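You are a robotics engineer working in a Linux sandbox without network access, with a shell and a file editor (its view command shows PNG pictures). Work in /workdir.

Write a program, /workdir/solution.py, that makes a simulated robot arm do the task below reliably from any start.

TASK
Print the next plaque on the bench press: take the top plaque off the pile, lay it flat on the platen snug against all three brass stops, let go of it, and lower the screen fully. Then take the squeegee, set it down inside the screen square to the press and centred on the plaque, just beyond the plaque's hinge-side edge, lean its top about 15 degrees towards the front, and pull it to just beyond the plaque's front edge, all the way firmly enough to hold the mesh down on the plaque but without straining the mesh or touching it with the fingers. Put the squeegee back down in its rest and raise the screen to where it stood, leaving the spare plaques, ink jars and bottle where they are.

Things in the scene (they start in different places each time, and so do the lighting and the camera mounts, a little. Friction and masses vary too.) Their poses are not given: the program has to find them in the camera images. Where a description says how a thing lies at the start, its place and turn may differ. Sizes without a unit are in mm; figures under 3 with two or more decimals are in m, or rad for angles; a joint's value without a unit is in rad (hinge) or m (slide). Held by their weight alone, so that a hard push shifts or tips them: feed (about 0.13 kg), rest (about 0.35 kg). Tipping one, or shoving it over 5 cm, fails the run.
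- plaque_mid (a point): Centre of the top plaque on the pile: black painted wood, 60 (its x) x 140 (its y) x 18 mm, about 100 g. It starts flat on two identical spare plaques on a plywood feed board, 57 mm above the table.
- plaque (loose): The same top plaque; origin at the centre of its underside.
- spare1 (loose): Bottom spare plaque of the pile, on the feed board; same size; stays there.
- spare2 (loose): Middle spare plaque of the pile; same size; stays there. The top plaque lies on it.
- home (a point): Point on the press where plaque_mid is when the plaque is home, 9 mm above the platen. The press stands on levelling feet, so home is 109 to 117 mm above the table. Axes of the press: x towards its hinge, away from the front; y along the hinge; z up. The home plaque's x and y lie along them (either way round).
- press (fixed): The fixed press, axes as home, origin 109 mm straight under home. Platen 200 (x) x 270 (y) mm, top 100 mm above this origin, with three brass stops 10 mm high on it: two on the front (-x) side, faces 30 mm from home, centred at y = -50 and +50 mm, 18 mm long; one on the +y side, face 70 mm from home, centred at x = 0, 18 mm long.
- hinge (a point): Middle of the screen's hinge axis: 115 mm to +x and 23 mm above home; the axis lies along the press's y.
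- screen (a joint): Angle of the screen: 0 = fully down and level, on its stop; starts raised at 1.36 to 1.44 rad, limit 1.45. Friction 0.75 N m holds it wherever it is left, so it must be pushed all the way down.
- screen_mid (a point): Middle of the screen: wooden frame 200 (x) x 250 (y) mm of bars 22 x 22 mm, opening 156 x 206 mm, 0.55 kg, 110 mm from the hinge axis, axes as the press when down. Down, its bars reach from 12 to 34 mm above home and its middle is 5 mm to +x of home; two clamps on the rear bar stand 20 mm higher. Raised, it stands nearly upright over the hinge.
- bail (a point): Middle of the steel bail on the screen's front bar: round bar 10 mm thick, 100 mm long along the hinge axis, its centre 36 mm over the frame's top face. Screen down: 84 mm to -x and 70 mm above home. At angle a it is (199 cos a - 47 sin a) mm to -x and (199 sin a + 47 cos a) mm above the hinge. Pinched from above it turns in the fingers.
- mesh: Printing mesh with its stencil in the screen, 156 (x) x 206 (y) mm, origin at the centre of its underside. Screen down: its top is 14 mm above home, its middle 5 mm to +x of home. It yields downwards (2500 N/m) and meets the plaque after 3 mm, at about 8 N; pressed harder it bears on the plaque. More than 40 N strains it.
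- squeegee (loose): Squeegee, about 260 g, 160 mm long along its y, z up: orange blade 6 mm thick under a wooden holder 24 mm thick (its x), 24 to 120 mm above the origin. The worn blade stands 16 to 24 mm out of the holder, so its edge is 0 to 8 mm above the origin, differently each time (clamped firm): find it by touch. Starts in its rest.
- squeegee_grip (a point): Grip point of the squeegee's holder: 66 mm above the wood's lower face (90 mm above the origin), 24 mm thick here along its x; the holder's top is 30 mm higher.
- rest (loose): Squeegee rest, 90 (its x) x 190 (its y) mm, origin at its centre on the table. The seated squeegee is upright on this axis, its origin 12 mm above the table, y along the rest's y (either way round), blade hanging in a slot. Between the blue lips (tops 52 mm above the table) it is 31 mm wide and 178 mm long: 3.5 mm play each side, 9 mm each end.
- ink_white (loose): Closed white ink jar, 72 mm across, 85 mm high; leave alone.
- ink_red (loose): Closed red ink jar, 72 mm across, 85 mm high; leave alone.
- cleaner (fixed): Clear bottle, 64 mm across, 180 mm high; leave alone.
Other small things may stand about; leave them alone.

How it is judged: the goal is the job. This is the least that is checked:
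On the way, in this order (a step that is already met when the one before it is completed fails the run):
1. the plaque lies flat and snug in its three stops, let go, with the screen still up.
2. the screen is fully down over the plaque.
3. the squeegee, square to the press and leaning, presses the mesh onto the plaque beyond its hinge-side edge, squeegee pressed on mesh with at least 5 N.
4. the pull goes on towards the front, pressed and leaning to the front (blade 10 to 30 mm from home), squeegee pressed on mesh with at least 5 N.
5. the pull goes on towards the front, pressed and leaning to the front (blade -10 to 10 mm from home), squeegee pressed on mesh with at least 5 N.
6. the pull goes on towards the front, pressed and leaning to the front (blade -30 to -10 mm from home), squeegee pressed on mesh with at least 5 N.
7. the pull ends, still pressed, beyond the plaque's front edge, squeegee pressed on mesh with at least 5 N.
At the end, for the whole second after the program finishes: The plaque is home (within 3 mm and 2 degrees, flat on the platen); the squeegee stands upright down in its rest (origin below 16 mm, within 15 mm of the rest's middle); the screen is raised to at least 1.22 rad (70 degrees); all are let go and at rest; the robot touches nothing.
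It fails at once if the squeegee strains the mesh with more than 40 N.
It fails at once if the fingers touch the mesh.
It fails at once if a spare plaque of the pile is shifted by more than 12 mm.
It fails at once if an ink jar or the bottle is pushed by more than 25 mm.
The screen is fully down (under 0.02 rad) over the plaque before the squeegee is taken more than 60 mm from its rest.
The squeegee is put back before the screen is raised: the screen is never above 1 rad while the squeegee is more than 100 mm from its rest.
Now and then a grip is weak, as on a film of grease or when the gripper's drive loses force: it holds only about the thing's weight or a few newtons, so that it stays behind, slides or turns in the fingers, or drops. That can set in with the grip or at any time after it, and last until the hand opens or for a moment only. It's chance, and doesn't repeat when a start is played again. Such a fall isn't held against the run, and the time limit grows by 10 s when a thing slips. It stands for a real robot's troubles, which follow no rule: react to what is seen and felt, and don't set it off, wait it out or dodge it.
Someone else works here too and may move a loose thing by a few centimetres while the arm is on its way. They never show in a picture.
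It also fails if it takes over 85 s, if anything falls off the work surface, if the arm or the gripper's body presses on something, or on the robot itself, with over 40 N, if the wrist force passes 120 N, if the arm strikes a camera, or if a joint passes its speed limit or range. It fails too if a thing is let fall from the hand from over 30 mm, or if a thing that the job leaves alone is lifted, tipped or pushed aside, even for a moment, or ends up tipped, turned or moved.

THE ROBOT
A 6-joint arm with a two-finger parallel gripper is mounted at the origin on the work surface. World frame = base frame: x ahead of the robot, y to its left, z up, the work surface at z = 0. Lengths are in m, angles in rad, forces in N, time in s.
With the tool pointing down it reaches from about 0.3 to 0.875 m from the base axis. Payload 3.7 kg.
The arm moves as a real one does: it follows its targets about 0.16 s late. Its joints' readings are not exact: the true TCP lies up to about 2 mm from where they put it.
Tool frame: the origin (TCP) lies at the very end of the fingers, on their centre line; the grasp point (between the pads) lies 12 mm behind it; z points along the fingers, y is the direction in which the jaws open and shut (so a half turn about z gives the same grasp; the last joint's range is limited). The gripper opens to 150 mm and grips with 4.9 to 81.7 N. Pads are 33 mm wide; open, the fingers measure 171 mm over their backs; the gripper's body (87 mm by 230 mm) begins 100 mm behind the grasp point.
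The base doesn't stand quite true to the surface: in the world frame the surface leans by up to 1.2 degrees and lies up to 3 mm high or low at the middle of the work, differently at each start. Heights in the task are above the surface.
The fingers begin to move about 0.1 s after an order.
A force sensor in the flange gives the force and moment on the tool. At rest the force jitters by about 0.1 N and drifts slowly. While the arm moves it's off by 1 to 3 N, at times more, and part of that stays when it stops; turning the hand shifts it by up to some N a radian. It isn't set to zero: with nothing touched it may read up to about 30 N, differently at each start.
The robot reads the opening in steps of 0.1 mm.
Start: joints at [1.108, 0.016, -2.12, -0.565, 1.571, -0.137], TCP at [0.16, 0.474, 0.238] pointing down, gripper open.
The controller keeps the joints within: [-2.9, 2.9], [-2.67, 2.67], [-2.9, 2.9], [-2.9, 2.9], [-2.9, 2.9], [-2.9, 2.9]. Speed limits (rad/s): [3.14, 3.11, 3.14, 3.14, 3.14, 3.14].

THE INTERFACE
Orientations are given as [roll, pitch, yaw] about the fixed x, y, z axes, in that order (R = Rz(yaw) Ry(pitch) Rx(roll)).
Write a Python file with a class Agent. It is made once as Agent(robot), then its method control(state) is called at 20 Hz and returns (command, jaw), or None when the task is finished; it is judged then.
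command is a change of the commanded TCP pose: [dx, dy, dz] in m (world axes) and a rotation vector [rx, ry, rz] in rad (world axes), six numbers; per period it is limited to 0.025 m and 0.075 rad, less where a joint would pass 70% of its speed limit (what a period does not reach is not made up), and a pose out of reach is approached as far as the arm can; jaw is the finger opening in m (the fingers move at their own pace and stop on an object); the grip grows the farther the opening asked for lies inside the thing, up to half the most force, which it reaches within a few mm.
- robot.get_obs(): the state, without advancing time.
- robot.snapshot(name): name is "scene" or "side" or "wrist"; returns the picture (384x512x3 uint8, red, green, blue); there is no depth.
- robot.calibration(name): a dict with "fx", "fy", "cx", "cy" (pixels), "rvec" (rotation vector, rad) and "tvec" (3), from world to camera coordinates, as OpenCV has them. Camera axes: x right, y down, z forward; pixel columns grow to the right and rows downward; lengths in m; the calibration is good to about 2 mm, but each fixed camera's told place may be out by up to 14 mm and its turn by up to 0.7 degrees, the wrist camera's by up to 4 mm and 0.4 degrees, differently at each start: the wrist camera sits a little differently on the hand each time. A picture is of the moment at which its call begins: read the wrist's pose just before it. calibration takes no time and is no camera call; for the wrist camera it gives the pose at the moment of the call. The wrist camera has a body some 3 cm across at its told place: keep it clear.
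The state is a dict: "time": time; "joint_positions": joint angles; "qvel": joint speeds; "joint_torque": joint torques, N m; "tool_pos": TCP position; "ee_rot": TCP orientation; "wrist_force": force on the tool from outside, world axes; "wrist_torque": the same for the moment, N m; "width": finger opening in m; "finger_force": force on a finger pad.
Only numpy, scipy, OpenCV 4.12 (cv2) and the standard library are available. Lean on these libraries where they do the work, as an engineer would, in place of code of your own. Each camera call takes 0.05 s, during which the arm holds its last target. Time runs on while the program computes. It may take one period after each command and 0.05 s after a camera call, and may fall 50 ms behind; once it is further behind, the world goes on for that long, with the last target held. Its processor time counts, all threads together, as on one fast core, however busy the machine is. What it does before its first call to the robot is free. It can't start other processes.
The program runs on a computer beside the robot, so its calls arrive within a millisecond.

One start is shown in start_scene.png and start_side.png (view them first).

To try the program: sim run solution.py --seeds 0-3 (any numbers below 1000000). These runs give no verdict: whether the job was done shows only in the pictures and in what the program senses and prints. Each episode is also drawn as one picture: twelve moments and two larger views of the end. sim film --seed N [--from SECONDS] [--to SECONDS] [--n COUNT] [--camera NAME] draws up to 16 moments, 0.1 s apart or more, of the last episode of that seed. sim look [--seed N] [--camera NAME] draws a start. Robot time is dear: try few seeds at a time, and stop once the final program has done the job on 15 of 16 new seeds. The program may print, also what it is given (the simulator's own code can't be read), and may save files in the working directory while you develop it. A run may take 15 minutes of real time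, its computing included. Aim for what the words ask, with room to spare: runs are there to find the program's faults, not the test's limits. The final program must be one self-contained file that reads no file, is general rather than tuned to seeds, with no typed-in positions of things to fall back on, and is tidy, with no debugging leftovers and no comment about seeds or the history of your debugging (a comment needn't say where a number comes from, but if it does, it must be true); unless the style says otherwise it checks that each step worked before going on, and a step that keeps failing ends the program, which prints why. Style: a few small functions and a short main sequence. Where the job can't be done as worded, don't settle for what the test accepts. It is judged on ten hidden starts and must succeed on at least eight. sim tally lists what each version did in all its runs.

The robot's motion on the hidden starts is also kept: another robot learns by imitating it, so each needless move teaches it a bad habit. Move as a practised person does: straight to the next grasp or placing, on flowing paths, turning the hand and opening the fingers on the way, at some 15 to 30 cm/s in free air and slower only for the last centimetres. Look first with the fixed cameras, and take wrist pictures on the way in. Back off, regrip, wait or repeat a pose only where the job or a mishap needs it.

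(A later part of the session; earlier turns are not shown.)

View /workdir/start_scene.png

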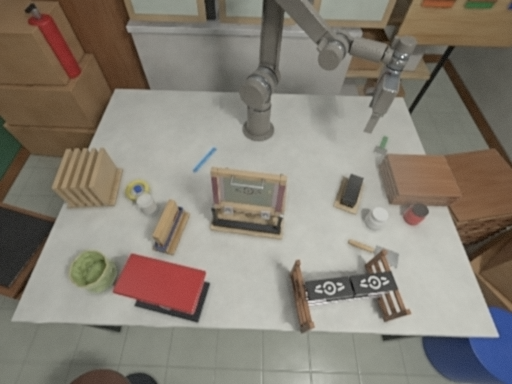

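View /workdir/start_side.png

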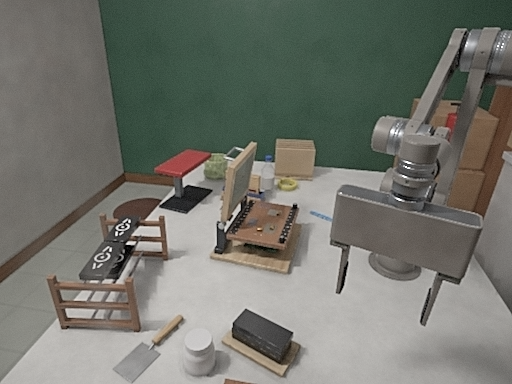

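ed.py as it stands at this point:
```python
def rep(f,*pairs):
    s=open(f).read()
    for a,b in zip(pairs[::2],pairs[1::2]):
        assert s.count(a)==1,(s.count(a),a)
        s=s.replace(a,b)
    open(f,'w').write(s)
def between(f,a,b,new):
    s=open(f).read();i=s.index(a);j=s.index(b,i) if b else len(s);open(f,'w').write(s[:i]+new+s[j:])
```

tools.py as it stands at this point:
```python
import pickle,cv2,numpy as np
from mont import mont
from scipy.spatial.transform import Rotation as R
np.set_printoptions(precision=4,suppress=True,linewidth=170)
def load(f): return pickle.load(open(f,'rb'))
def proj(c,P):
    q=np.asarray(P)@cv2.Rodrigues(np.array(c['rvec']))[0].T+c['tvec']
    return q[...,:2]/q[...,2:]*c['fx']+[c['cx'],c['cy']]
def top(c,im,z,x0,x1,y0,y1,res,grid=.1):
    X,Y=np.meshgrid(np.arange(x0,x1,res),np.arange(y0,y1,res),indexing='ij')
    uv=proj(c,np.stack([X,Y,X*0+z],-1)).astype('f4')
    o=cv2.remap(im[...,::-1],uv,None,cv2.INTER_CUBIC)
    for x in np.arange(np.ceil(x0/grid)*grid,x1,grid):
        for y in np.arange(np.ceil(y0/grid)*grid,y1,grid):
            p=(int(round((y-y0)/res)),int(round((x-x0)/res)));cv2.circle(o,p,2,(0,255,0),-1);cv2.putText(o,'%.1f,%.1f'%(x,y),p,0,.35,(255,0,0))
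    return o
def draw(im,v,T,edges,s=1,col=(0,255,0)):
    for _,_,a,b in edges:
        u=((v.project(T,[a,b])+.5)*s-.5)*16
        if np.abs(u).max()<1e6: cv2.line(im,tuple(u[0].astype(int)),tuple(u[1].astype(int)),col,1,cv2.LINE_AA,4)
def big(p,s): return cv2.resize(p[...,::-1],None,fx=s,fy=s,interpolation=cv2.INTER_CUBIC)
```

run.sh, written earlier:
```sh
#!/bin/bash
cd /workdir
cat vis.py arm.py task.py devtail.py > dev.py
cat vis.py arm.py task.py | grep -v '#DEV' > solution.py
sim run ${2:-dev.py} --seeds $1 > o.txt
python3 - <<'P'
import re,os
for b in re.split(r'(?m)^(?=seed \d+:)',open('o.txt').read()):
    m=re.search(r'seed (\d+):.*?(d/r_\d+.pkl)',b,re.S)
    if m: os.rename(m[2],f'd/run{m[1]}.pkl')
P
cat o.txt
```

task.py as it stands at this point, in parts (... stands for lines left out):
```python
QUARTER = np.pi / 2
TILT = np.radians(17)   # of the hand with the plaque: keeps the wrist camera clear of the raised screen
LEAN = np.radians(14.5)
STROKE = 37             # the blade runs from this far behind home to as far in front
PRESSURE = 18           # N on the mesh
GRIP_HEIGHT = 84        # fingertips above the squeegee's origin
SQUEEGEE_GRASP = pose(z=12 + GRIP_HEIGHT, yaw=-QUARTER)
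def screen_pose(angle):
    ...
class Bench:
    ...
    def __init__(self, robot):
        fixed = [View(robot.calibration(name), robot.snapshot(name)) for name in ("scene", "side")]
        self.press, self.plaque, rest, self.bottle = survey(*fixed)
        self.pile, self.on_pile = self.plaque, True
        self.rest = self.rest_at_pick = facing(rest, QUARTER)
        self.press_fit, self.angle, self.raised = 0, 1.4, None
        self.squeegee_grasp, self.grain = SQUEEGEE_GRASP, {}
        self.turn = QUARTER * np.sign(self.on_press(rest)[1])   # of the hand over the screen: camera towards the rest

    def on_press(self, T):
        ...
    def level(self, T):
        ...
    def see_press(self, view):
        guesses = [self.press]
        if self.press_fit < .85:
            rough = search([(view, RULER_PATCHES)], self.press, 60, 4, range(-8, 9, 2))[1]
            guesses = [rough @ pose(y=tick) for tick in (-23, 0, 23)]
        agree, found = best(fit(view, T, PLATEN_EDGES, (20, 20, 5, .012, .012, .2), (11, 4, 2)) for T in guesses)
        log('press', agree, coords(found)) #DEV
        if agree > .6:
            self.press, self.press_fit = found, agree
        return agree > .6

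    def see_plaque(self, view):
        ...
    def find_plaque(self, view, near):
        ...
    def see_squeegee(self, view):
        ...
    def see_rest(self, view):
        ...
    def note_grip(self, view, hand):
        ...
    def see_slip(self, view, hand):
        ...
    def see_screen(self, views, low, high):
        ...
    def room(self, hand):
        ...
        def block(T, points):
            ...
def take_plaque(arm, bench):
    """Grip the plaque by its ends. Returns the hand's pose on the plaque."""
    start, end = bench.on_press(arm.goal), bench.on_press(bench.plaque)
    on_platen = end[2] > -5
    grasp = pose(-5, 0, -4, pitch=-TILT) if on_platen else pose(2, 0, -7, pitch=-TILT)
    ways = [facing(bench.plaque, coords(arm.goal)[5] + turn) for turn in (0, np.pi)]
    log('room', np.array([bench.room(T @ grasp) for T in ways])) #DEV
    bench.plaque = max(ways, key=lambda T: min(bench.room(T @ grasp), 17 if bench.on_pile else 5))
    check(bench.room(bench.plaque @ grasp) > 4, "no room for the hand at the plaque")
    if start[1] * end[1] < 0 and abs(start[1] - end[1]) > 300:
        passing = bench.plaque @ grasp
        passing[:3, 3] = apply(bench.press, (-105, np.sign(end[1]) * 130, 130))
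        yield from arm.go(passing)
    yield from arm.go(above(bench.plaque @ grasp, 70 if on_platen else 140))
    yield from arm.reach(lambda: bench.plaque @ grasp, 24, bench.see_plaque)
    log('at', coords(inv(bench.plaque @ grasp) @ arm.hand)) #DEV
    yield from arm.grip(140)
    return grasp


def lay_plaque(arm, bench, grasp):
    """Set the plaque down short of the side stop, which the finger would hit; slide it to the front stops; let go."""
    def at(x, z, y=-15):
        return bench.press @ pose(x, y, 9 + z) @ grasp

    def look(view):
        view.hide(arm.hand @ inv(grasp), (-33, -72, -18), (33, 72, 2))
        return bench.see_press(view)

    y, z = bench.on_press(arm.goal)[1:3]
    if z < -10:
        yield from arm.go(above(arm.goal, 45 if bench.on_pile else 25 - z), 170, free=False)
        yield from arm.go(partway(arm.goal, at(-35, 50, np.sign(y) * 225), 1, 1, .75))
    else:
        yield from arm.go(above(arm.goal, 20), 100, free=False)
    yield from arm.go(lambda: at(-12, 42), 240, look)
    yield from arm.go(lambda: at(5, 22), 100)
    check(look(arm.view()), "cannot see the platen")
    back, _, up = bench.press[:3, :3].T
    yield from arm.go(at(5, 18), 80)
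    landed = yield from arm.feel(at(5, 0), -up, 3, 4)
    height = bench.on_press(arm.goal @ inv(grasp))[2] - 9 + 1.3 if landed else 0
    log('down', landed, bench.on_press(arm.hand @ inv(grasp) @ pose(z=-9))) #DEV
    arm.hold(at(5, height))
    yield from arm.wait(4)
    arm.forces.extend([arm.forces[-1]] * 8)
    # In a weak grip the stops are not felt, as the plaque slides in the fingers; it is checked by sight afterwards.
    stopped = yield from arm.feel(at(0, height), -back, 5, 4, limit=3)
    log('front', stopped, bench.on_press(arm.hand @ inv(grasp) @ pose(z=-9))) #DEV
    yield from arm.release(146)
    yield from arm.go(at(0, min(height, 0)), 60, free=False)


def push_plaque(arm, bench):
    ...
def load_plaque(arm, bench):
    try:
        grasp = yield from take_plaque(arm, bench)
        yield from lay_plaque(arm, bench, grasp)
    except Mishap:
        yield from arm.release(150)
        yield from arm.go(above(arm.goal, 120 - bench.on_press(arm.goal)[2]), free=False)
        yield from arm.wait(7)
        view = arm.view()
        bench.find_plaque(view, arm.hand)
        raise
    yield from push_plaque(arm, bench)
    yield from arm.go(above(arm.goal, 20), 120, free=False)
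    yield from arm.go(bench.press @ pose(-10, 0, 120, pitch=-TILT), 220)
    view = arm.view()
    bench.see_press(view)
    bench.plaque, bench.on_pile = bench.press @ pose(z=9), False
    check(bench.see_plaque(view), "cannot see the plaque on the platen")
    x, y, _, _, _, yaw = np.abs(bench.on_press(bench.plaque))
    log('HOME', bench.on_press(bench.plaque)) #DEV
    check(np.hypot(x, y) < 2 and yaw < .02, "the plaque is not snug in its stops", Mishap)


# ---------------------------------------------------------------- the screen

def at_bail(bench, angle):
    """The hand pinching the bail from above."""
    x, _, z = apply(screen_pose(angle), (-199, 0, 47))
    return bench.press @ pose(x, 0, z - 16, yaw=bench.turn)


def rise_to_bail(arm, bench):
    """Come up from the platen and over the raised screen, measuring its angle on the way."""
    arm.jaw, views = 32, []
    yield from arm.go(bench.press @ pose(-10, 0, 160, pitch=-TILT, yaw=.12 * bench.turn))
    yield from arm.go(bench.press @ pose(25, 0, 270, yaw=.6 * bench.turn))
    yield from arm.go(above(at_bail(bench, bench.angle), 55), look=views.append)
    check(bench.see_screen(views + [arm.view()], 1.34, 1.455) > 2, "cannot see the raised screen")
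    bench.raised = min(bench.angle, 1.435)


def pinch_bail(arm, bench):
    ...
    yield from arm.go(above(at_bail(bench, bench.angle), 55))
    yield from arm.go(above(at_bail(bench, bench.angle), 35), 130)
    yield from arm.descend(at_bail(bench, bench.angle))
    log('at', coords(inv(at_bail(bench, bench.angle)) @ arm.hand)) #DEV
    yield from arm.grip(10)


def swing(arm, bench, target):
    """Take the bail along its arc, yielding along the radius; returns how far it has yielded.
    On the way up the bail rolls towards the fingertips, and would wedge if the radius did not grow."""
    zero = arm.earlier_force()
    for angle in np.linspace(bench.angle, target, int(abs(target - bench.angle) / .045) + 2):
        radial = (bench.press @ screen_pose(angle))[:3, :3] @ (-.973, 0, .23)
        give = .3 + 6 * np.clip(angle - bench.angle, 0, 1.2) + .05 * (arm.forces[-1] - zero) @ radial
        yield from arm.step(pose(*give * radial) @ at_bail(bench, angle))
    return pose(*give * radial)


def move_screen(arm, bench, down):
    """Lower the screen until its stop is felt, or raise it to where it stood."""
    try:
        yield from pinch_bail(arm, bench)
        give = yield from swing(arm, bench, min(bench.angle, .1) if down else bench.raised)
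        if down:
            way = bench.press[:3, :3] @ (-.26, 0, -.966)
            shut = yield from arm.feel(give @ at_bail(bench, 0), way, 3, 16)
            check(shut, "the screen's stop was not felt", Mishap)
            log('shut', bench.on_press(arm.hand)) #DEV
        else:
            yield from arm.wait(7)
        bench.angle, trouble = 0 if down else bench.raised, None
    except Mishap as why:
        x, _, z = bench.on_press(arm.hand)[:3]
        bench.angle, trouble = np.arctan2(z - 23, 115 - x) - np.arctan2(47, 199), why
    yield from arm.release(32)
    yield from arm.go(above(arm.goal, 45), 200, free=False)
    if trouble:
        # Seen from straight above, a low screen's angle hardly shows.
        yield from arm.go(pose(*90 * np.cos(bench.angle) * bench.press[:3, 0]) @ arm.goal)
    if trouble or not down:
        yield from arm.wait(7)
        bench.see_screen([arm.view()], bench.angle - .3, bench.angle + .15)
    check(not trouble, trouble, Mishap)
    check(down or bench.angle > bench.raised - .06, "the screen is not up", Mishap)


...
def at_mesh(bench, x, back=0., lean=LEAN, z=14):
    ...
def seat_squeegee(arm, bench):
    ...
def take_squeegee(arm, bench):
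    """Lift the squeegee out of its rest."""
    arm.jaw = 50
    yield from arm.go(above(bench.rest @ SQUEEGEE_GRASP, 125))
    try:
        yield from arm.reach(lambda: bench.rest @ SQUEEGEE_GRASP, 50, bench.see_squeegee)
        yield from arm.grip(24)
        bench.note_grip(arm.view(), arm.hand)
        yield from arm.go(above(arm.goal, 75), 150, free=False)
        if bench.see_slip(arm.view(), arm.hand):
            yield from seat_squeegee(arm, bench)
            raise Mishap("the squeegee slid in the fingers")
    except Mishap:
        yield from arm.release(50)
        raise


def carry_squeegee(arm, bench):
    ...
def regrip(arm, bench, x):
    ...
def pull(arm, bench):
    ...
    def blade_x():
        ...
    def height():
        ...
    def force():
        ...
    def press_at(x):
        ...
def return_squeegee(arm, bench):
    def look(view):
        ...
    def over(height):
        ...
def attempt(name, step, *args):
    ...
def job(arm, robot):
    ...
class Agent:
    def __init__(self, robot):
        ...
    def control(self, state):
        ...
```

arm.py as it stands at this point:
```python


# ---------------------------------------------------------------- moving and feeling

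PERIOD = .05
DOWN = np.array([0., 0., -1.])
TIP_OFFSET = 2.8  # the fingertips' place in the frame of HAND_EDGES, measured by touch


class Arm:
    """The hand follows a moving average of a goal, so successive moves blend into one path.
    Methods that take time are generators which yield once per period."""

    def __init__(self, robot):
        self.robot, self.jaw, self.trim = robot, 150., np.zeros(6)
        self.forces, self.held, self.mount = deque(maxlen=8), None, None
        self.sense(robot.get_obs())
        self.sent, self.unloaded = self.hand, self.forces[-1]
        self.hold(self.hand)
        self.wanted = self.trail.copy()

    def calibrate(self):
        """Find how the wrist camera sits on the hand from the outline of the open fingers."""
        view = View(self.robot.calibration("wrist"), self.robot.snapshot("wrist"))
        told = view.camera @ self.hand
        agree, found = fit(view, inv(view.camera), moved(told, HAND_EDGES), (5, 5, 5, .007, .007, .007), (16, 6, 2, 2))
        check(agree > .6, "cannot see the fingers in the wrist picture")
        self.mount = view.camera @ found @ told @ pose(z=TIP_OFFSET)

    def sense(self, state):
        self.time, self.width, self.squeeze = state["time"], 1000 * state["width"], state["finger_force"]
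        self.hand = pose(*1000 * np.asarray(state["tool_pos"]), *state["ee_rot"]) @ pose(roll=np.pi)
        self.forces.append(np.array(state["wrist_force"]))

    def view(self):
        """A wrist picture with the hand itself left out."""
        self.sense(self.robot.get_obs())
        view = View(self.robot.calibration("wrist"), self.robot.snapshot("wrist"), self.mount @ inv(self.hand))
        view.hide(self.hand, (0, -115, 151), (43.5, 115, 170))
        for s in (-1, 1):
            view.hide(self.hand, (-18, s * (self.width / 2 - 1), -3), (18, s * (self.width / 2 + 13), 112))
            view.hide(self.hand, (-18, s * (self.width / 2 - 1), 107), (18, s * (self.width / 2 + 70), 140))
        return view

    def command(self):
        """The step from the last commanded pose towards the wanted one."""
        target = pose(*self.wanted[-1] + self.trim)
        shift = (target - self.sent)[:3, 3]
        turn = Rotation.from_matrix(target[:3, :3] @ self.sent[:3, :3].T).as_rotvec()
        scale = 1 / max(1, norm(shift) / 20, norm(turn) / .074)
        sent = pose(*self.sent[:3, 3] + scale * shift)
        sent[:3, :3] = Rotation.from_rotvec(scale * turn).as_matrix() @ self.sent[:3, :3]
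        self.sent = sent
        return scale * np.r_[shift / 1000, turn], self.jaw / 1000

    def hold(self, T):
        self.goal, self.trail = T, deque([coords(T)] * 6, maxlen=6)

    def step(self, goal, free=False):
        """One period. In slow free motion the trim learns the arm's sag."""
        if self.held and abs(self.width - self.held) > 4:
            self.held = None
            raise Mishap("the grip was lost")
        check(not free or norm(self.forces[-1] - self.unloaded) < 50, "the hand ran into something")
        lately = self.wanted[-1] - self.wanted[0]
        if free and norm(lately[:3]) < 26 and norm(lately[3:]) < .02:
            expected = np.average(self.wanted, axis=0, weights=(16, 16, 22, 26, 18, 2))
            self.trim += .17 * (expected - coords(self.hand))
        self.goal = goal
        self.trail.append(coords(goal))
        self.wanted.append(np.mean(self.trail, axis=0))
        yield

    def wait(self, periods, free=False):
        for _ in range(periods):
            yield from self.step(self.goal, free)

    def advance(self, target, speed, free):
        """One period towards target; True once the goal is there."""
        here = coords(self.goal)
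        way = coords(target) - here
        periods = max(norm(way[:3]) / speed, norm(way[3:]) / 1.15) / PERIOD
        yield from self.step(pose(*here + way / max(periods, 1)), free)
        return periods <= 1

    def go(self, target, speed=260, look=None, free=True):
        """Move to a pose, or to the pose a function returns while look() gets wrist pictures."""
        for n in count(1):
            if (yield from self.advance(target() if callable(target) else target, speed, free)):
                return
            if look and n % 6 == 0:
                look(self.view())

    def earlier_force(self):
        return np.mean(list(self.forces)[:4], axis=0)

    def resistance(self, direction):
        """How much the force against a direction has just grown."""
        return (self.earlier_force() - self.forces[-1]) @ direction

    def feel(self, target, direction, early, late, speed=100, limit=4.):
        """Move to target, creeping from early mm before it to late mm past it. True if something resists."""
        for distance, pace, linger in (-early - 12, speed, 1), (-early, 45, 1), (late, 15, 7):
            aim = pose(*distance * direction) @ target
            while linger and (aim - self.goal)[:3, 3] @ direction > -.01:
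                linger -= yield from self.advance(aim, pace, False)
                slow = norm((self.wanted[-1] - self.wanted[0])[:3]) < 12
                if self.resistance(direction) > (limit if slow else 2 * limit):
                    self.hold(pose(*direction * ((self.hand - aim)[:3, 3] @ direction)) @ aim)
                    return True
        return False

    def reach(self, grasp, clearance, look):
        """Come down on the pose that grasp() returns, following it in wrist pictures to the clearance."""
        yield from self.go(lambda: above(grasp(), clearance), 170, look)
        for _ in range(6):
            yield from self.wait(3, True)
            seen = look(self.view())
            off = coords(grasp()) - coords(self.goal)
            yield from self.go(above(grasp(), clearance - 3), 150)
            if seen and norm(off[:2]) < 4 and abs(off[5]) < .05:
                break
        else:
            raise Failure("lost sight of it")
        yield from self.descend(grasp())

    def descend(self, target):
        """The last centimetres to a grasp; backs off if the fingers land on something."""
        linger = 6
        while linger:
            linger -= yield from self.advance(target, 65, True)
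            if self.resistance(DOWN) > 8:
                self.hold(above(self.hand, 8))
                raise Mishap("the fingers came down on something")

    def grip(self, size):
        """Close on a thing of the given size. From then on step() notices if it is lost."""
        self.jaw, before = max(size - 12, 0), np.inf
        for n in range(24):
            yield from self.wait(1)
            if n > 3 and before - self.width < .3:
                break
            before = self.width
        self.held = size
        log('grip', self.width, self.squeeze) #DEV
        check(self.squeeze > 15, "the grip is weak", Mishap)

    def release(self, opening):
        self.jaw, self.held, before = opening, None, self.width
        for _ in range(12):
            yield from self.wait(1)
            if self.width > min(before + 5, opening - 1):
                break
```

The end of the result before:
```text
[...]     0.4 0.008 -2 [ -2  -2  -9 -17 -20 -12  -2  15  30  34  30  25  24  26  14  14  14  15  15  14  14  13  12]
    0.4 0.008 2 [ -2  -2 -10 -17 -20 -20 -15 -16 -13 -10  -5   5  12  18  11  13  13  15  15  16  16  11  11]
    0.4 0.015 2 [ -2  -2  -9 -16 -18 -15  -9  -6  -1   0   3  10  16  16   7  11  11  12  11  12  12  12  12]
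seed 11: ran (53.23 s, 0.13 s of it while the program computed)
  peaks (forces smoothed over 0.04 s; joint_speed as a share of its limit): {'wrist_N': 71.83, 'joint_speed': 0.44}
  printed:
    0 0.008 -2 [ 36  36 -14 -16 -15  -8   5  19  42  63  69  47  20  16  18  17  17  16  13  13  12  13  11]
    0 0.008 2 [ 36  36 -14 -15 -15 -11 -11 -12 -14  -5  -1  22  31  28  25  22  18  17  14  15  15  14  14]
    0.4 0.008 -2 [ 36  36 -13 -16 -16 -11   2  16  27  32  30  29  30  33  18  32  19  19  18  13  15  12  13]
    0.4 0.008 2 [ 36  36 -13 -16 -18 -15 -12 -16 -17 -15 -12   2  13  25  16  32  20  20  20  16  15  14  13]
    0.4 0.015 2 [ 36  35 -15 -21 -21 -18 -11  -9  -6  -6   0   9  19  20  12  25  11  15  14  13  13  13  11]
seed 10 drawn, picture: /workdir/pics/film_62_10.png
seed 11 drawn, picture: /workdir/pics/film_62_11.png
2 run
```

```bash
cd /workdir; python3 - <<'E'
from ed import *
between('task.py','def at_bail','def rise_to','''def at_bail(bench, angle, tip=0.):
    """The hand pinching the bail from above."""
    return bench.press @ screen_pose(angle) @ pose(-199, 0, 47, pitch=tip - angle) @ pose(z=-16, yaw=bench.turn)


''')
between('task.py','def swing','def move_screen','''def swing(arm, bench, target):
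    """Take the bail along its arc, yielding to any force along the radius. Early on the way up
    the bail would roll on a pad and wedge, so there the hand tips along with the screen."""
    zero = arm.earlier_force()
    angles, stride = np.linspace(bench.angle, target, int(abs(target - bench.angle) / .04) + 2, retstep=True)
    tips = np.interp(angles, (.15, .6, 1.35), (0, .4, 0)) * (stride > 0)
    for angle, tip in zip(angles, np.maximum(tips - tips[0], 0)):
        radial = (arm.hand - bench.press @ pose(115, 0, 7))[:3, 3] / 205
        arm.trim[:3] += (.013 * (arm.forces[-1] - zero) @ radial + 3.5 * max(stride, 0)) * radial
        yield from arm.step(at_bail(bench, angle, tip))


''')
rep('task.py','give = yield from swing','yield from swing','give @ at_bail','at_bail',
'''            log('shut\'''','''            arm.hold(above(arm.goal, 2))
            log('shut\'''',
'''    yield from arm.go(lambda: at(-12, 42), 240, look)
    yield from arm.go(lambda: at(5, 22), 100)
    check(look(arm.view()), "cannot see the platen")
''','''    yield from arm.go(at(-18, 42), 240)
    yield from arm.go(at(-12, 28), 55)
    yield from arm.sight(look, "the platen")
''','at(5, 18), 80','at(5, 17), 90','self.press_fit, self.angle, self.raised = 0, 1.4, None','self.angle, self.raised = 1.4, None',
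'''    view = arm.view()
    bench.see_press(view)
''','''    view, before = arm.view(), bench.press
    bench.see_press(view)
''','''not snug in its stops", Mishap)
''','''not snug in its stops", Mishap)
    bench.press = partway(before, bench.press, .5, .5, .5)
''','pitch=-TILT), 220)','pitch=-TILT), 180)')
between('task.py','        guesses = [self.press]',"        log('press'",'''        rough = search([(view, RULER_PATCHES)], self.press, 60, 4, range(-8, 9, 2))[1]
        agree, found = best(fit(view, rough @ pose(y=tick), PLATEN_EDGES, (20, 20, 5, .012, .012, .2), (11, 4, 2))
                            for tick in (-23, 0, 23))
''')
rep('arm.py','''            seen = look(self.view())
''','''            yield from self.sight(look, name)
''','if seen and norm','if norm','raise Failure("lost sight of it")','raise Failure(f"{name} does not keep still")','clearance, look):','clearance, look, name):',
'''    def reach(''','''    def sight(self, look, name):
        """Take wrist pictures until look() accepts one."""
        for _ in range(4):
            if look(self.view()):
                return
            yield from self.wait(3, True)
        raise Failure(f"cannot see {name}")

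    def reach(''')
rep('task.py','24, bench.see_plaque)','24, bench.see_plaque, "the plaque")','50, bench.see_squeegee)','50, bench.see_squeegee, "the squeegee")')
E
cat > brief.sh <<'E'
grep -v -e ' at \[' -e d/r_ -e drawn -e ' grip [0-9]' -e printed: -e ' held \[1' -e ' side T' -e ' front T' -e ' seat T' o.txt | sed 's/(forces smoothed.*limit)//'
E
./run.sh 11 >/dev/null; sh brief.sh;  ./run.sh 13-18 >/dev/null; sh brief.sh
```

```text
seed 11: ran (38.91 s, 0.16 s of it while the program computed)
  peaks : {'wrist_N': 39.68, 'joint_speed': 0.55}
    0.00 room [ 40.93 103.3 ]
    1.76 plaque 0.980 [436.19 372.73  54.73  -0.    -0.    58.21]
    2.06 plaque 0.960 [435.27 373.    53.85   0.    -0.    58.19]
    2.41 plaque 0.880 [435.16 373.17  54.77  -0.    -0.    58.41]
    5.76 press 0.805 [425.76  83.33 107.05  -0.58  -0.39 -10.74]
    7.11 down True [  6.13 -14.57  -3.05   0.01  -0.03   0.01]
    10.46 press 0.896 [425.78  83.9  108.87  -0.45  -0.31 -10.73]
    10.46 plaque 0.630 [426.13  83.89 117.87  -0.45  -0.32 -11.03]
    10.46 HOME [ 0.4  -0.01  9.    0.    0.   -0.3 ]
    11.96 screen 1.376 2.905 2.011 [137.6 138.2]
    16.06 shut [-83.51   0.39  52.95   0.18   0.15 -90.12]
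    18.61 squeegee 1.713 0.574 1.000 [ 441.26 -337.14   -7.98   -0.24    0.57   90.98]
    18.96 squeegee 1.670 0.593 1.000 [ 440.47 -335.99   -8.98   -0.25    0.57   90.87]
    24.81 touch [-0.44  0.13 -6.39  0.4  -0.04 -0.04]
    26.51 PULL x 37.767 39.353 -36.843 F 13.309 18.096 dz -0.396
    28.41 rest 0.500 [-2.15 -1.44  0.12  0.   -0.    0.26]
    28.71 rest 0.574 [-2.16 -1.44  0.17  0.    0.    0.33]
    29.36 rest 0.482 [ -0.47 -12.     0.01  -0.     0.    -0.07]
    31.51 squeegee 1.722 0.394 1.000 [ 440.34 -336.55   -6.41   -0.24    0.51   90.94]
    37.56 screen 1.349 3.406 1.713 [134.9]
    Plaque printed.
1 run
seed 13: ran (39.08 s, 0.17 s of it while the program computed)
  peaks : {'wrist_N': 28.78, 'joint_speed': 0.53}
    0.00 room [105.89  75.57]
    3.67 plaque 0.960 [ 398.9  -244.13   64.36   -0.      0.     79.69]
    3.98 plaque 0.970 [ 398.65 -244.15   63.97    0.     -0.     79.66]
    4.22 plaque 0.980 [ 398.45 -244.04   64.45    0.     -0.     79.74]
    7.62 press 0.883 [565.72  42.85 112.97  -0.01   0.62  -5.38]
    8.82 down True [  6.68 -14.33  -0.94  -0.04  -0.11  -0.09]
    12.03 press 0.911 [565.83  42.8  112.9    0.05   0.73  -5.37]
    12.03 plaque 0.760 [566.66  42.28 121.89   0.04   0.73  -5.84]
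    12.03 HOME [ 0.76 -0.43  9.    0.    0.   -0.47]
    13.53 screen 1.376 3.370 1.748 [137.6 137.9]
    17.52 shut [-83.18   0.85  55.24  -0.35  -0.03  90.08]
    19.43 squeegee 1.592 0.378 1.000 [386.31 333.4   -4.22   0.64  -0.22 101.83]
    19.77 squeegee 1.661 0.295 1.000 [386.06 333.4   -6.28   0.64  -0.23 101.62]
    21.68 held [0.99 1.  ] 0.000 0.000
    25.93 touch [  0.08  -0.65 -14.17  -0.48  -0.09   0.01]
    27.62 PULL x 38.716 39.157 -37.089 F 14.083 19.515 dz -0.007
    29.23 rest 0.417 [-1.42 -0.21  0.57  0.01 -0.01  0.27]
    29.52 rest 0.568 [ 0.73 -0.24  0.07  0.   -0.    0.61]
    30.12 rest 0.653 [-0.03 -0.16  0.02 -0.   -0.    0.14]
    30.12 held [0.99 1.  ] 0.500 0.000
    32.27 squeegee 1.691 0.341 1.000 [386.02 333.72  -2.6    0.64  -0.22 102.  ]
    37.73 screen 1.358 3.309 1.984 [135.8]
    Plaque printed.
seed 14: ran (38.16 s, 0.21 s of it while the program computed)
  peaks : {'wrist_N': 34.94, 'joint_speed': 0.52}
    0.00 room [10.67 90.58]
    2.86 plaque 0.970 [512.59 252.32  62.02   0.    -0.   -80.21]
    3.16 plaque 0.980 [512.53 252.24  61.37   0.     0.   -80.16]
    3.46 plaque 0.950 [512.19 252.13  61.08   0.    -0.   -80.03]
    7.06 press 0.893 [539.95  22.09 111.97  -0.42  -0.52   8.26]
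    8.51 down False [  6.03 -15.56  -5.11   0.01  -0.01   0.15]
    9.66 front False [ -2.66 -15.35  -1.9    0.04   0.05   0.15]
    12.06 press 0.879 [539.8   22.16 112.01  -0.35  -0.52   8.25]
    12.06 plaque 0.780 [539.81  22.1  121.01  -0.35  -0.52   7.97]
    12.06 HOME [ 0.08 -0.11  9.    0.    0.   -0.28]
    13.61 screen 1.370 3.158 2.053 [137. 137.]
    17.51 shut [-83.2    0.1   54.69   0.1   -0.01 -90.02]
    19.31 squeegee 1.518 0.740 1.000 [ 506.79 -248.69   -6.65   -0.63    0.14   73.86]
    19.66 squeegee 1.786 0.603 1.000 [ 506.64 -248.89   -6.8    -0.63    0.11   73.91]
    25.31 touch [  0.54   0.38 -10.78   0.34  -0.1    0.04]
    27.01 PULL x 38.028 39.237 -36.916 F 12.634 19.064 dz -0.028
    28.41 rest 0.509 [ 0.8  -0.75  0.13  0.   -0.    0.03]
    28.71 rest 0.548 [ 0.89 -0.03  0.19  0.    0.    0.03]
    29.31 rest 0.849 [ 0.1  -0.1   0.07  0.   -0.    0.01]
    31.46 squeegee 1.784 0.432 1.000 [ 506.7  -248.99   -8.3    -0.63    0.11   73.86]
    36.81 screen 1.349 3.284 1.798 [134.9]
    Plaque printed.
seed 15: ran (42.87 s, 0.22 s of it while the program computed)
  peaks : {'wrist_N': 36.1, 'joint_speed': 0.55}
    0.00 room [109.85 175.08]
    1.95 plaque 0.930 [493.1  352.7   64.58  -0.     0.    88.08]
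    2.25 plaque 0.960 [491.5  353.14  65.45  -0.    -0.    87.74]
    2.50 plaque 0.930 [491.93 353.28  64.33  -0.     0.    88.07]
    6.15 press 0.569 [516.83   1.7  106.88   0.05  -0.18 -10.5 ]
    6.30 press 0.798 [516.92   2.27 106.57   0.74   0.11 -10.37]
    7.65 down True [  6.41 -16.01  -2.73   0.05  -0.16  -0.14]
    11.00 press 0.866 [516.61   2.36 109.17   0.78   0.17 -10.39]
    11.00 plaque 0.760 [517.44   2.01 118.17   0.78   0.17 -10.66]
    11.00 HOME [ 0.86 -0.07  9.   -0.    0.   -0.28]
    12.57 screen 1.433 2.835 1.471 [143.3 143.9]
    16.67 shut [-82.95   0.15  54.3    0.26   0.14 -90.04]
    19.17 squeegee 1.296 0.655 0.857 [ 552.17 -390.03  -14.93   -0.18   -0.76  103.44]
    19.62 squeegee 1.676 0.567 1.000 [ 551.44 -389.46  -16.91   -0.18   -0.78  103.12]
    21.52 held [0.75 0.98] -28.500 -30.000
    21.82 MISHAP
    taking the squeegee: the grip was lost
    22.37 squeegee 1.696 0.549 1.000 [ 551.58 -388.84  -15.58   -0.18   -0.76  103.26]
    22.67 squeegee 1.732 0.515 1.000 [ 551.45 -388.4   -18.07   -0.17   -0.76  103.06]
    24.57 held [0.99 1.  ] 0.000 0.000
    28.67 touch [-0.08  0.63 -9.68  0.43  0.03 -0.04]
    30.37 PULL x 38.441 39.561 -36.929 F 13.201 19.038 dz -0.313
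    32.17 rest 0.417 [-1.91 -1.99  0.01  0.    0.    0.8 ]
    32.47 rest 0.417 [-2.51 -1.33  0.05  0.    0.    0.91]
    33.12 rest 0.712 [-0.69 -0.26  0.11  0.    0.    0.17]
    33.12 held [0.98 1.  ] -0.500 0.000
    35.42 squeegee 1.706 0.431 1.000 [ 551.7  -388.78  -14.23   -0.17   -0.77  102.96]
    41.52 screen 1.409 3.338 1.673 [140.9]
    Plaque printed.
seed 16: ran (38.83 s, 0.23 s of it while the program computed)
  peaks : {'wrist_N': 35.61, 'joint_speed': 0.53}
    0.00 room [57.21 23.81]
    3.48 plaque 0.900 [ 447.8  -217.06   69.2     0.     -0.    122.58]
    3.77 plaque 0.910 [ 447.7  -217.16   69.04   -0.      0.    122.68]
    4.03 plaque 0.930 [ 447.49 -217.35   68.64   -0.      0.    122.81]
    7.88 press 0.939 [554.97  57.91 109.62  -0.58   0.22  -3.46]
    8.93 down True [  5.77 -14.74  -1.    -0.02  -0.08  -0.15]
    12.28 press 0.917 [555.05  57.92 109.37  -0.53   0.21  -3.44]
    12.28 plaque 0.640 [555.94  57.99 118.37  -0.53   0.2   -4.21]
    12.28 HOME [ 0.85  0.05  9.    0.    0.   -0.77]
    13.83 screen 1.412 3.210 2.134 [141.2 141.8]
    17.83 shut [-83.3    0.47  54.19  -0.13   0.05  90.07]
    19.83 squeegee 1.661 0.387 1.000 [434.64 307.67  -4.46   0.32   0.48  97.83]
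    20.23 squeegee 1.741 0.331 1.000 [434.22 307.27  -6.46   0.32   0.48  98.16]
    25.78 touch [ 0.18 -0.43 -8.33 -0.37 -0.04 -0.01]
    27.48 PULL x 38.137 39.218 -36.912 F 13.702 19.004 dz -0.154
    28.88 rest 0.533 [ 0.97 -1.04  0.15  0.   -0.   -0.57]
    29.18 rest 0.522 [ 1.32 -0.79  0.05  0.    0.   -0.44]
    29.78 rest 0.745 [ 1.05  0.04  0.04 -0.   -0.   -0.65]
    31.93 squeegee 1.726 0.351 1.000 [434.23 306.91  -4.26   0.33   0.48  98.38]
    37.48 screen 1.394 3.248 1.858 [139.4]
    Plaque printed.
seed 17: ran (40.66 s, 0.21 s of it while the program computed)
  peaks : {'wrist_N': 39.27, 'joint_speed': 0.52}
    0.00 room [115.92 181.17]
    1.76 plaque 0.880 [412.51 320.26  69.29  -0.    -0.   103.22]
    2.06 plaque 0.930 [412.52 320.4   68.61  -0.    -0.   103.48]
    2.31 plaque 0.940 [412.36 320.48  69.25  -0.    -0.   103.43]
    4.66 find 0.890 [-135.65  336.18  -36.85    0.     -0.    104.6 ] [-133.8   338.16  -43.75]
    4.66 find 0.400 [-191.15  321.66  -43.69   -0.      0.    104.47] (np.float64(-125.8474400069993), np.float64(330.7638142116198), np.float64(-91.7524324931671))
    4.66 find 0.000 [   0. -130.    9.    0.    0.   -0.] (0, 0, 9)
    4.66 MISHAP
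    loading the plaque: the grip was lost
    4.66 room [121.6  186.87]
    5.11 plaque 0.870 [409.81 318.89  74.24   0.    -0.   102.48]
    5.41 plaque 0.940 [409.35 319.06  73.06   0.    -0.   102.53]
    5.71 plaque 0.920 [408.86 319.12  71.26   0.01  -0.   102.64]
    9.61 press 0.894 [526.77 -30.14 111.21   0.81   0.05  -3.01]
    10.51 down True [  5.6  -15.83   2.39   0.01  -0.02  -0.11]
    13.76 press 0.835 [526.7  -30.06 111.31   0.74   0.11  -2.99]
    13.76 plaque 0.760 [526.64 -30.7  120.31   0.74   0.11  -3.38]
    13.76 HOME [-0.05 -0.53  9.    0.    0.   -0.39]
    15.31 screen 1.427 3.589 1.756 [142.7 143. ]
    19.41 shut [-83.53   0.75  53.02   0.09   0.09 -89.98]
    21.66 squeegee 1.632 0.547 1.000 [ 526.93 -331.12   -9.85   -0.02   -0.78   94.02]
    22.06 squeegee 1.795 0.424 1.000 [ 527.06 -331.22  -10.46   -0.02   -0.78   94.25]
    27.36 touch [ 0.09  0.05 -1.21  0.39 -0.06 -0.01]
    29.06 PULL x 37.956 38.905 -36.988 F 13.674 18.564 dz -0.498
    30.66 rest 0.769 [ 1.6  -0.28 -0.04 -0.    0.    0.01]
    30.96 rest 0.651 [ 1.    0.08  0.06 -0.    0.   -0.02]
    31.56 rest 0.774 [-0.02 -0.2  -0.08 -0.   -0.01 -0.06]
    31.56 held [0.99 0.99] -1.500 -4.000
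    33.46 squeegee 1.822 0.405 1.000 [ 527.05 -331.17  -11.48   -0.02   -0.79   94.27]
    39.31 screen 1.400 3.256 2.119 [140.]
    Plaque printed.
seed 18: ran (43.13 s, 0.13 s of it while the program computed)
  peaks : {'wrist_N': 42.56, 'joint_speed': 0.56}
    0.00 room [132.58 191.87]
    1.88 plaque 0.930 [462.69 354.31  63.93   0.    -0.   109.28]
    2.18 plaque 0.920 [461.96 354.31  64.03   0.    -0.   109.14]
    2.48 plaque 0.930 [461.9  354.16  63.68   0.    -0.   109.24]
    6.38 press 0.898 [431.88 -61.73 109.46   0.43  -0.87  -9.64]
    7.63 down True [  5.14 -16.33  -2.39   0.03   0.01  -0.14]
    10.98 press 0.861 [431.82 -61.23 110.5    0.27  -0.94  -9.58]
    10.98 plaque 0.700 [432.62 -61.72 119.51   0.28  -0.94 -10.46]
    10.98 HOME [ 1.02 -0.31  9.   -0.    0.   -0.88]
    12.48 screen 1.409 3.349 1.599 [140.9 140.9]
    16.53 shut [-83.37   0.11  53.79   0.19  -0.02 -90.01]
    18.93 squeegee 1.162 0.661 0.716 [ 395.87 -388.64   -6.02   -0.97   -0.03   99.12]
    19.23 squeegee 1.352 0.474 0.900 [ 394.81 -388.29   -7.54   -0.97   -0.04   99.12]
    19.63 squeegee 1.768 0.412 0.966 [ 394.6  -389.5    -7.43   -0.97   -0.06   99.54]
    25.88 touch [  0.09  -1.14 -14.67  -0.05  -0.03  -0.05]
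    25.88 weak [[38.15 38.5  38.57 38.51 38.38 38.12 37.57 36.83 36.08 35.49 35.07 34.85 34.79 34.82 34.88 34.94 34.98 35.06 35.22 35.5  35.82 36.11 36.32 36.44 36.53 36.54 36.55]
     [ 3.37  3.1   3.34  3.63  3.86  4.24  4.18  3.65  3.4   3.69  3.68  3.44  3.73  3.92  4.15  3.78  3.72  3.01  2.88  3.17  3.11  3.58  3.72  3.81  3.64  3.89  4.07]
     [94.86 94.86 94.8  94.68 94.43 93.95 93.19 92.25 91.28 90.38 89.54 88.76 88.01 87.23 86.43 85.59 84.73 83.9  83.15 82.47 81.83 81.17 80.48 79.76 79.04 78.33 77.66]]
    27.38 MISHAP
    pulling the squeegee: the squeegee gave way in the fingers
    29.28 touch [ 0.05 -0.16 -0.96  0.54 -0.07  0.02]
    30.98 PULL x 37.818 39.118 -36.957 F 14.715 19.739 dz -0.197
    32.73 rest 0.528 [-0.62 -1.5   0.13 -0.   -0.   -0.04]
    33.03 rest 0.612 [-0.69 -1.39  0.08 -0.   -0.   -0.35]
    33.68 rest 0.692 [ 0.61 -0.44 -0.05 -0.   -0.   -0.41]
    33.68 held [0.96 0.89] -5.000 -6.000
    35.73 squeegee 1.738 0.359 0.992 [ 395.69 -388.96   -5.4    -0.97   -0.03   99.35]
    41.78 screen 1.385 3.257 1.948 [138.5]
    Plaque printed.
6 run
```

```bash
cd /workdir; cat vis.py arm.py task.py > lib.py; cat > t10.py <<'E'
from tools import *
from lib import *
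import warnings;warnings.simplefilter('ignore')
np.set_printoptions(precision=1)
RES=[];o=[]
for sd in range(5,19):
    L=load(f'd/run{sd}.pkl');S=survey(*[View(*L['snaps'][i][1:3]) for i in (1,2)])
    P=[r[1] for k,g,e,r in L['fits'] if len(e)>40 and r[0]>.8][-1]
    pl=[r[1] for k,g,e,r in L['fits'] if len(e)==4 and r[0]>.8][3]
    F=[(k,r[1]) for k,g,e,r in L['fits'] if len(e)==12];T=F[-1][1]
    c=coords(inv(P)@T);c[2]=coords(inv(P)@pl)[2]-66;T0=P@pose(*c);zs=[];z2=[]
    for k,T in F:
        t,c,p,cam=L['snaps'][k];v=View(c,p,cam);v.free=L['free'][k].astype('f4');zs.append(T[2,3]-T0[2,3])
        a,T1=fit(v,T0,REST_EDGES+HOLDER_EDGES,(20,20,.01,.001,.001,.2));r=[]
        for e in REST_EDGES+HOLDER_EDGES:
            q,seen,n,_=match_edges(v,T1,[e],3);r.append(np.median(((v.project(T1,q)-seen)*n).sum(1)))
        RES.append(r)
        if k==F[1][0] and sd in(8,13,14,16):im=big(p,3.5);draw(im,v,T1,REST_EDGES+HOLDER_EDGES,3.5);o.append(im[280:1150,560:1040])
    print(sd,(P-S[0])[:2,3],(pl-S[1])[:2,3],(T-S[2])[:2,3],np.array(zs))
print(np.nanmedian(RES,0),np.nanstd(RES,0));mont(o,4,'m1.png')
E
python3 t10.py
```

View /workdir/m1.png

```text
5 [4.1 2.3] [-2.1  7.7] [-20.7   3.4] [-1.2 -2.2 -2.5]
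6 [-7.1 10. ] [-7.7 -0.5] [-17.1  -0.4] [-3.8 -4.5 -6.2]
7 [  8.6 -16. ] [ 5.5 -8.3] [ 6.8 -6.2] [-1.7 -0.8 -1.7]
8 [-18.   14.4] [-27.6  15.3] [-22.9  -3.1] [-1.5 -2.3 -2.7]
9 [  5.8 -19. ] [-4.1  1.1] [ -3.7 -10. ] [-0.7 -1.2 -0.7]
10 [ -2.1 -19.1] [-11.2 -13.2] [-17.   -9.1] [-4.2 -4.3 -5.1]
11 [ 8.5 19.4] [ 1.5 16.1] [-5.8  7.6] [-2.  -3.  -0.5]
12 [ -8.9 -23.4] [-10.1  -0.3] [-20.7   4.2] [ 1.7 -0.6  0.6]
13 [ 7.5 10.3] [-1.5 -0.3] [-8.8  2.1] [-0.3 -2.4  1.3]
14 [4.9 5.4] [-4.7 -8.4] [ -2.2 -10.9] [-5.  -5.2 -6.7]
15 [ -4.7 -13.1] [-2.8 -3.4] [ -7.1 -14.9] [-3.2 -5.2 -3.9 -6.3 -2.5]
16 [-5.5 -0.1] [-11.6 -20. ] [-22.9  -6.4] [-2.8 -4.8 -2.6]
17 [-7.6 -7.9] [-8.7  2. ] [-22.7  -5.2] [-4.6 -5.2 -6.2]
18 [-18.9 -19.9] [-21.8  -1. ] [-20.6 -21.9] [-1.5 -3.1 -2.9 -0.9]
[-0.3  0.   0.1 -1.  -0.2 -0.2  1.  -0.8  1.6 -0.9  0.6 -0.4] [0.4 0.3 0.3 0.7 0.5 0.6 1.2 0.8 0.9 1.3 1.3 0.8]
```

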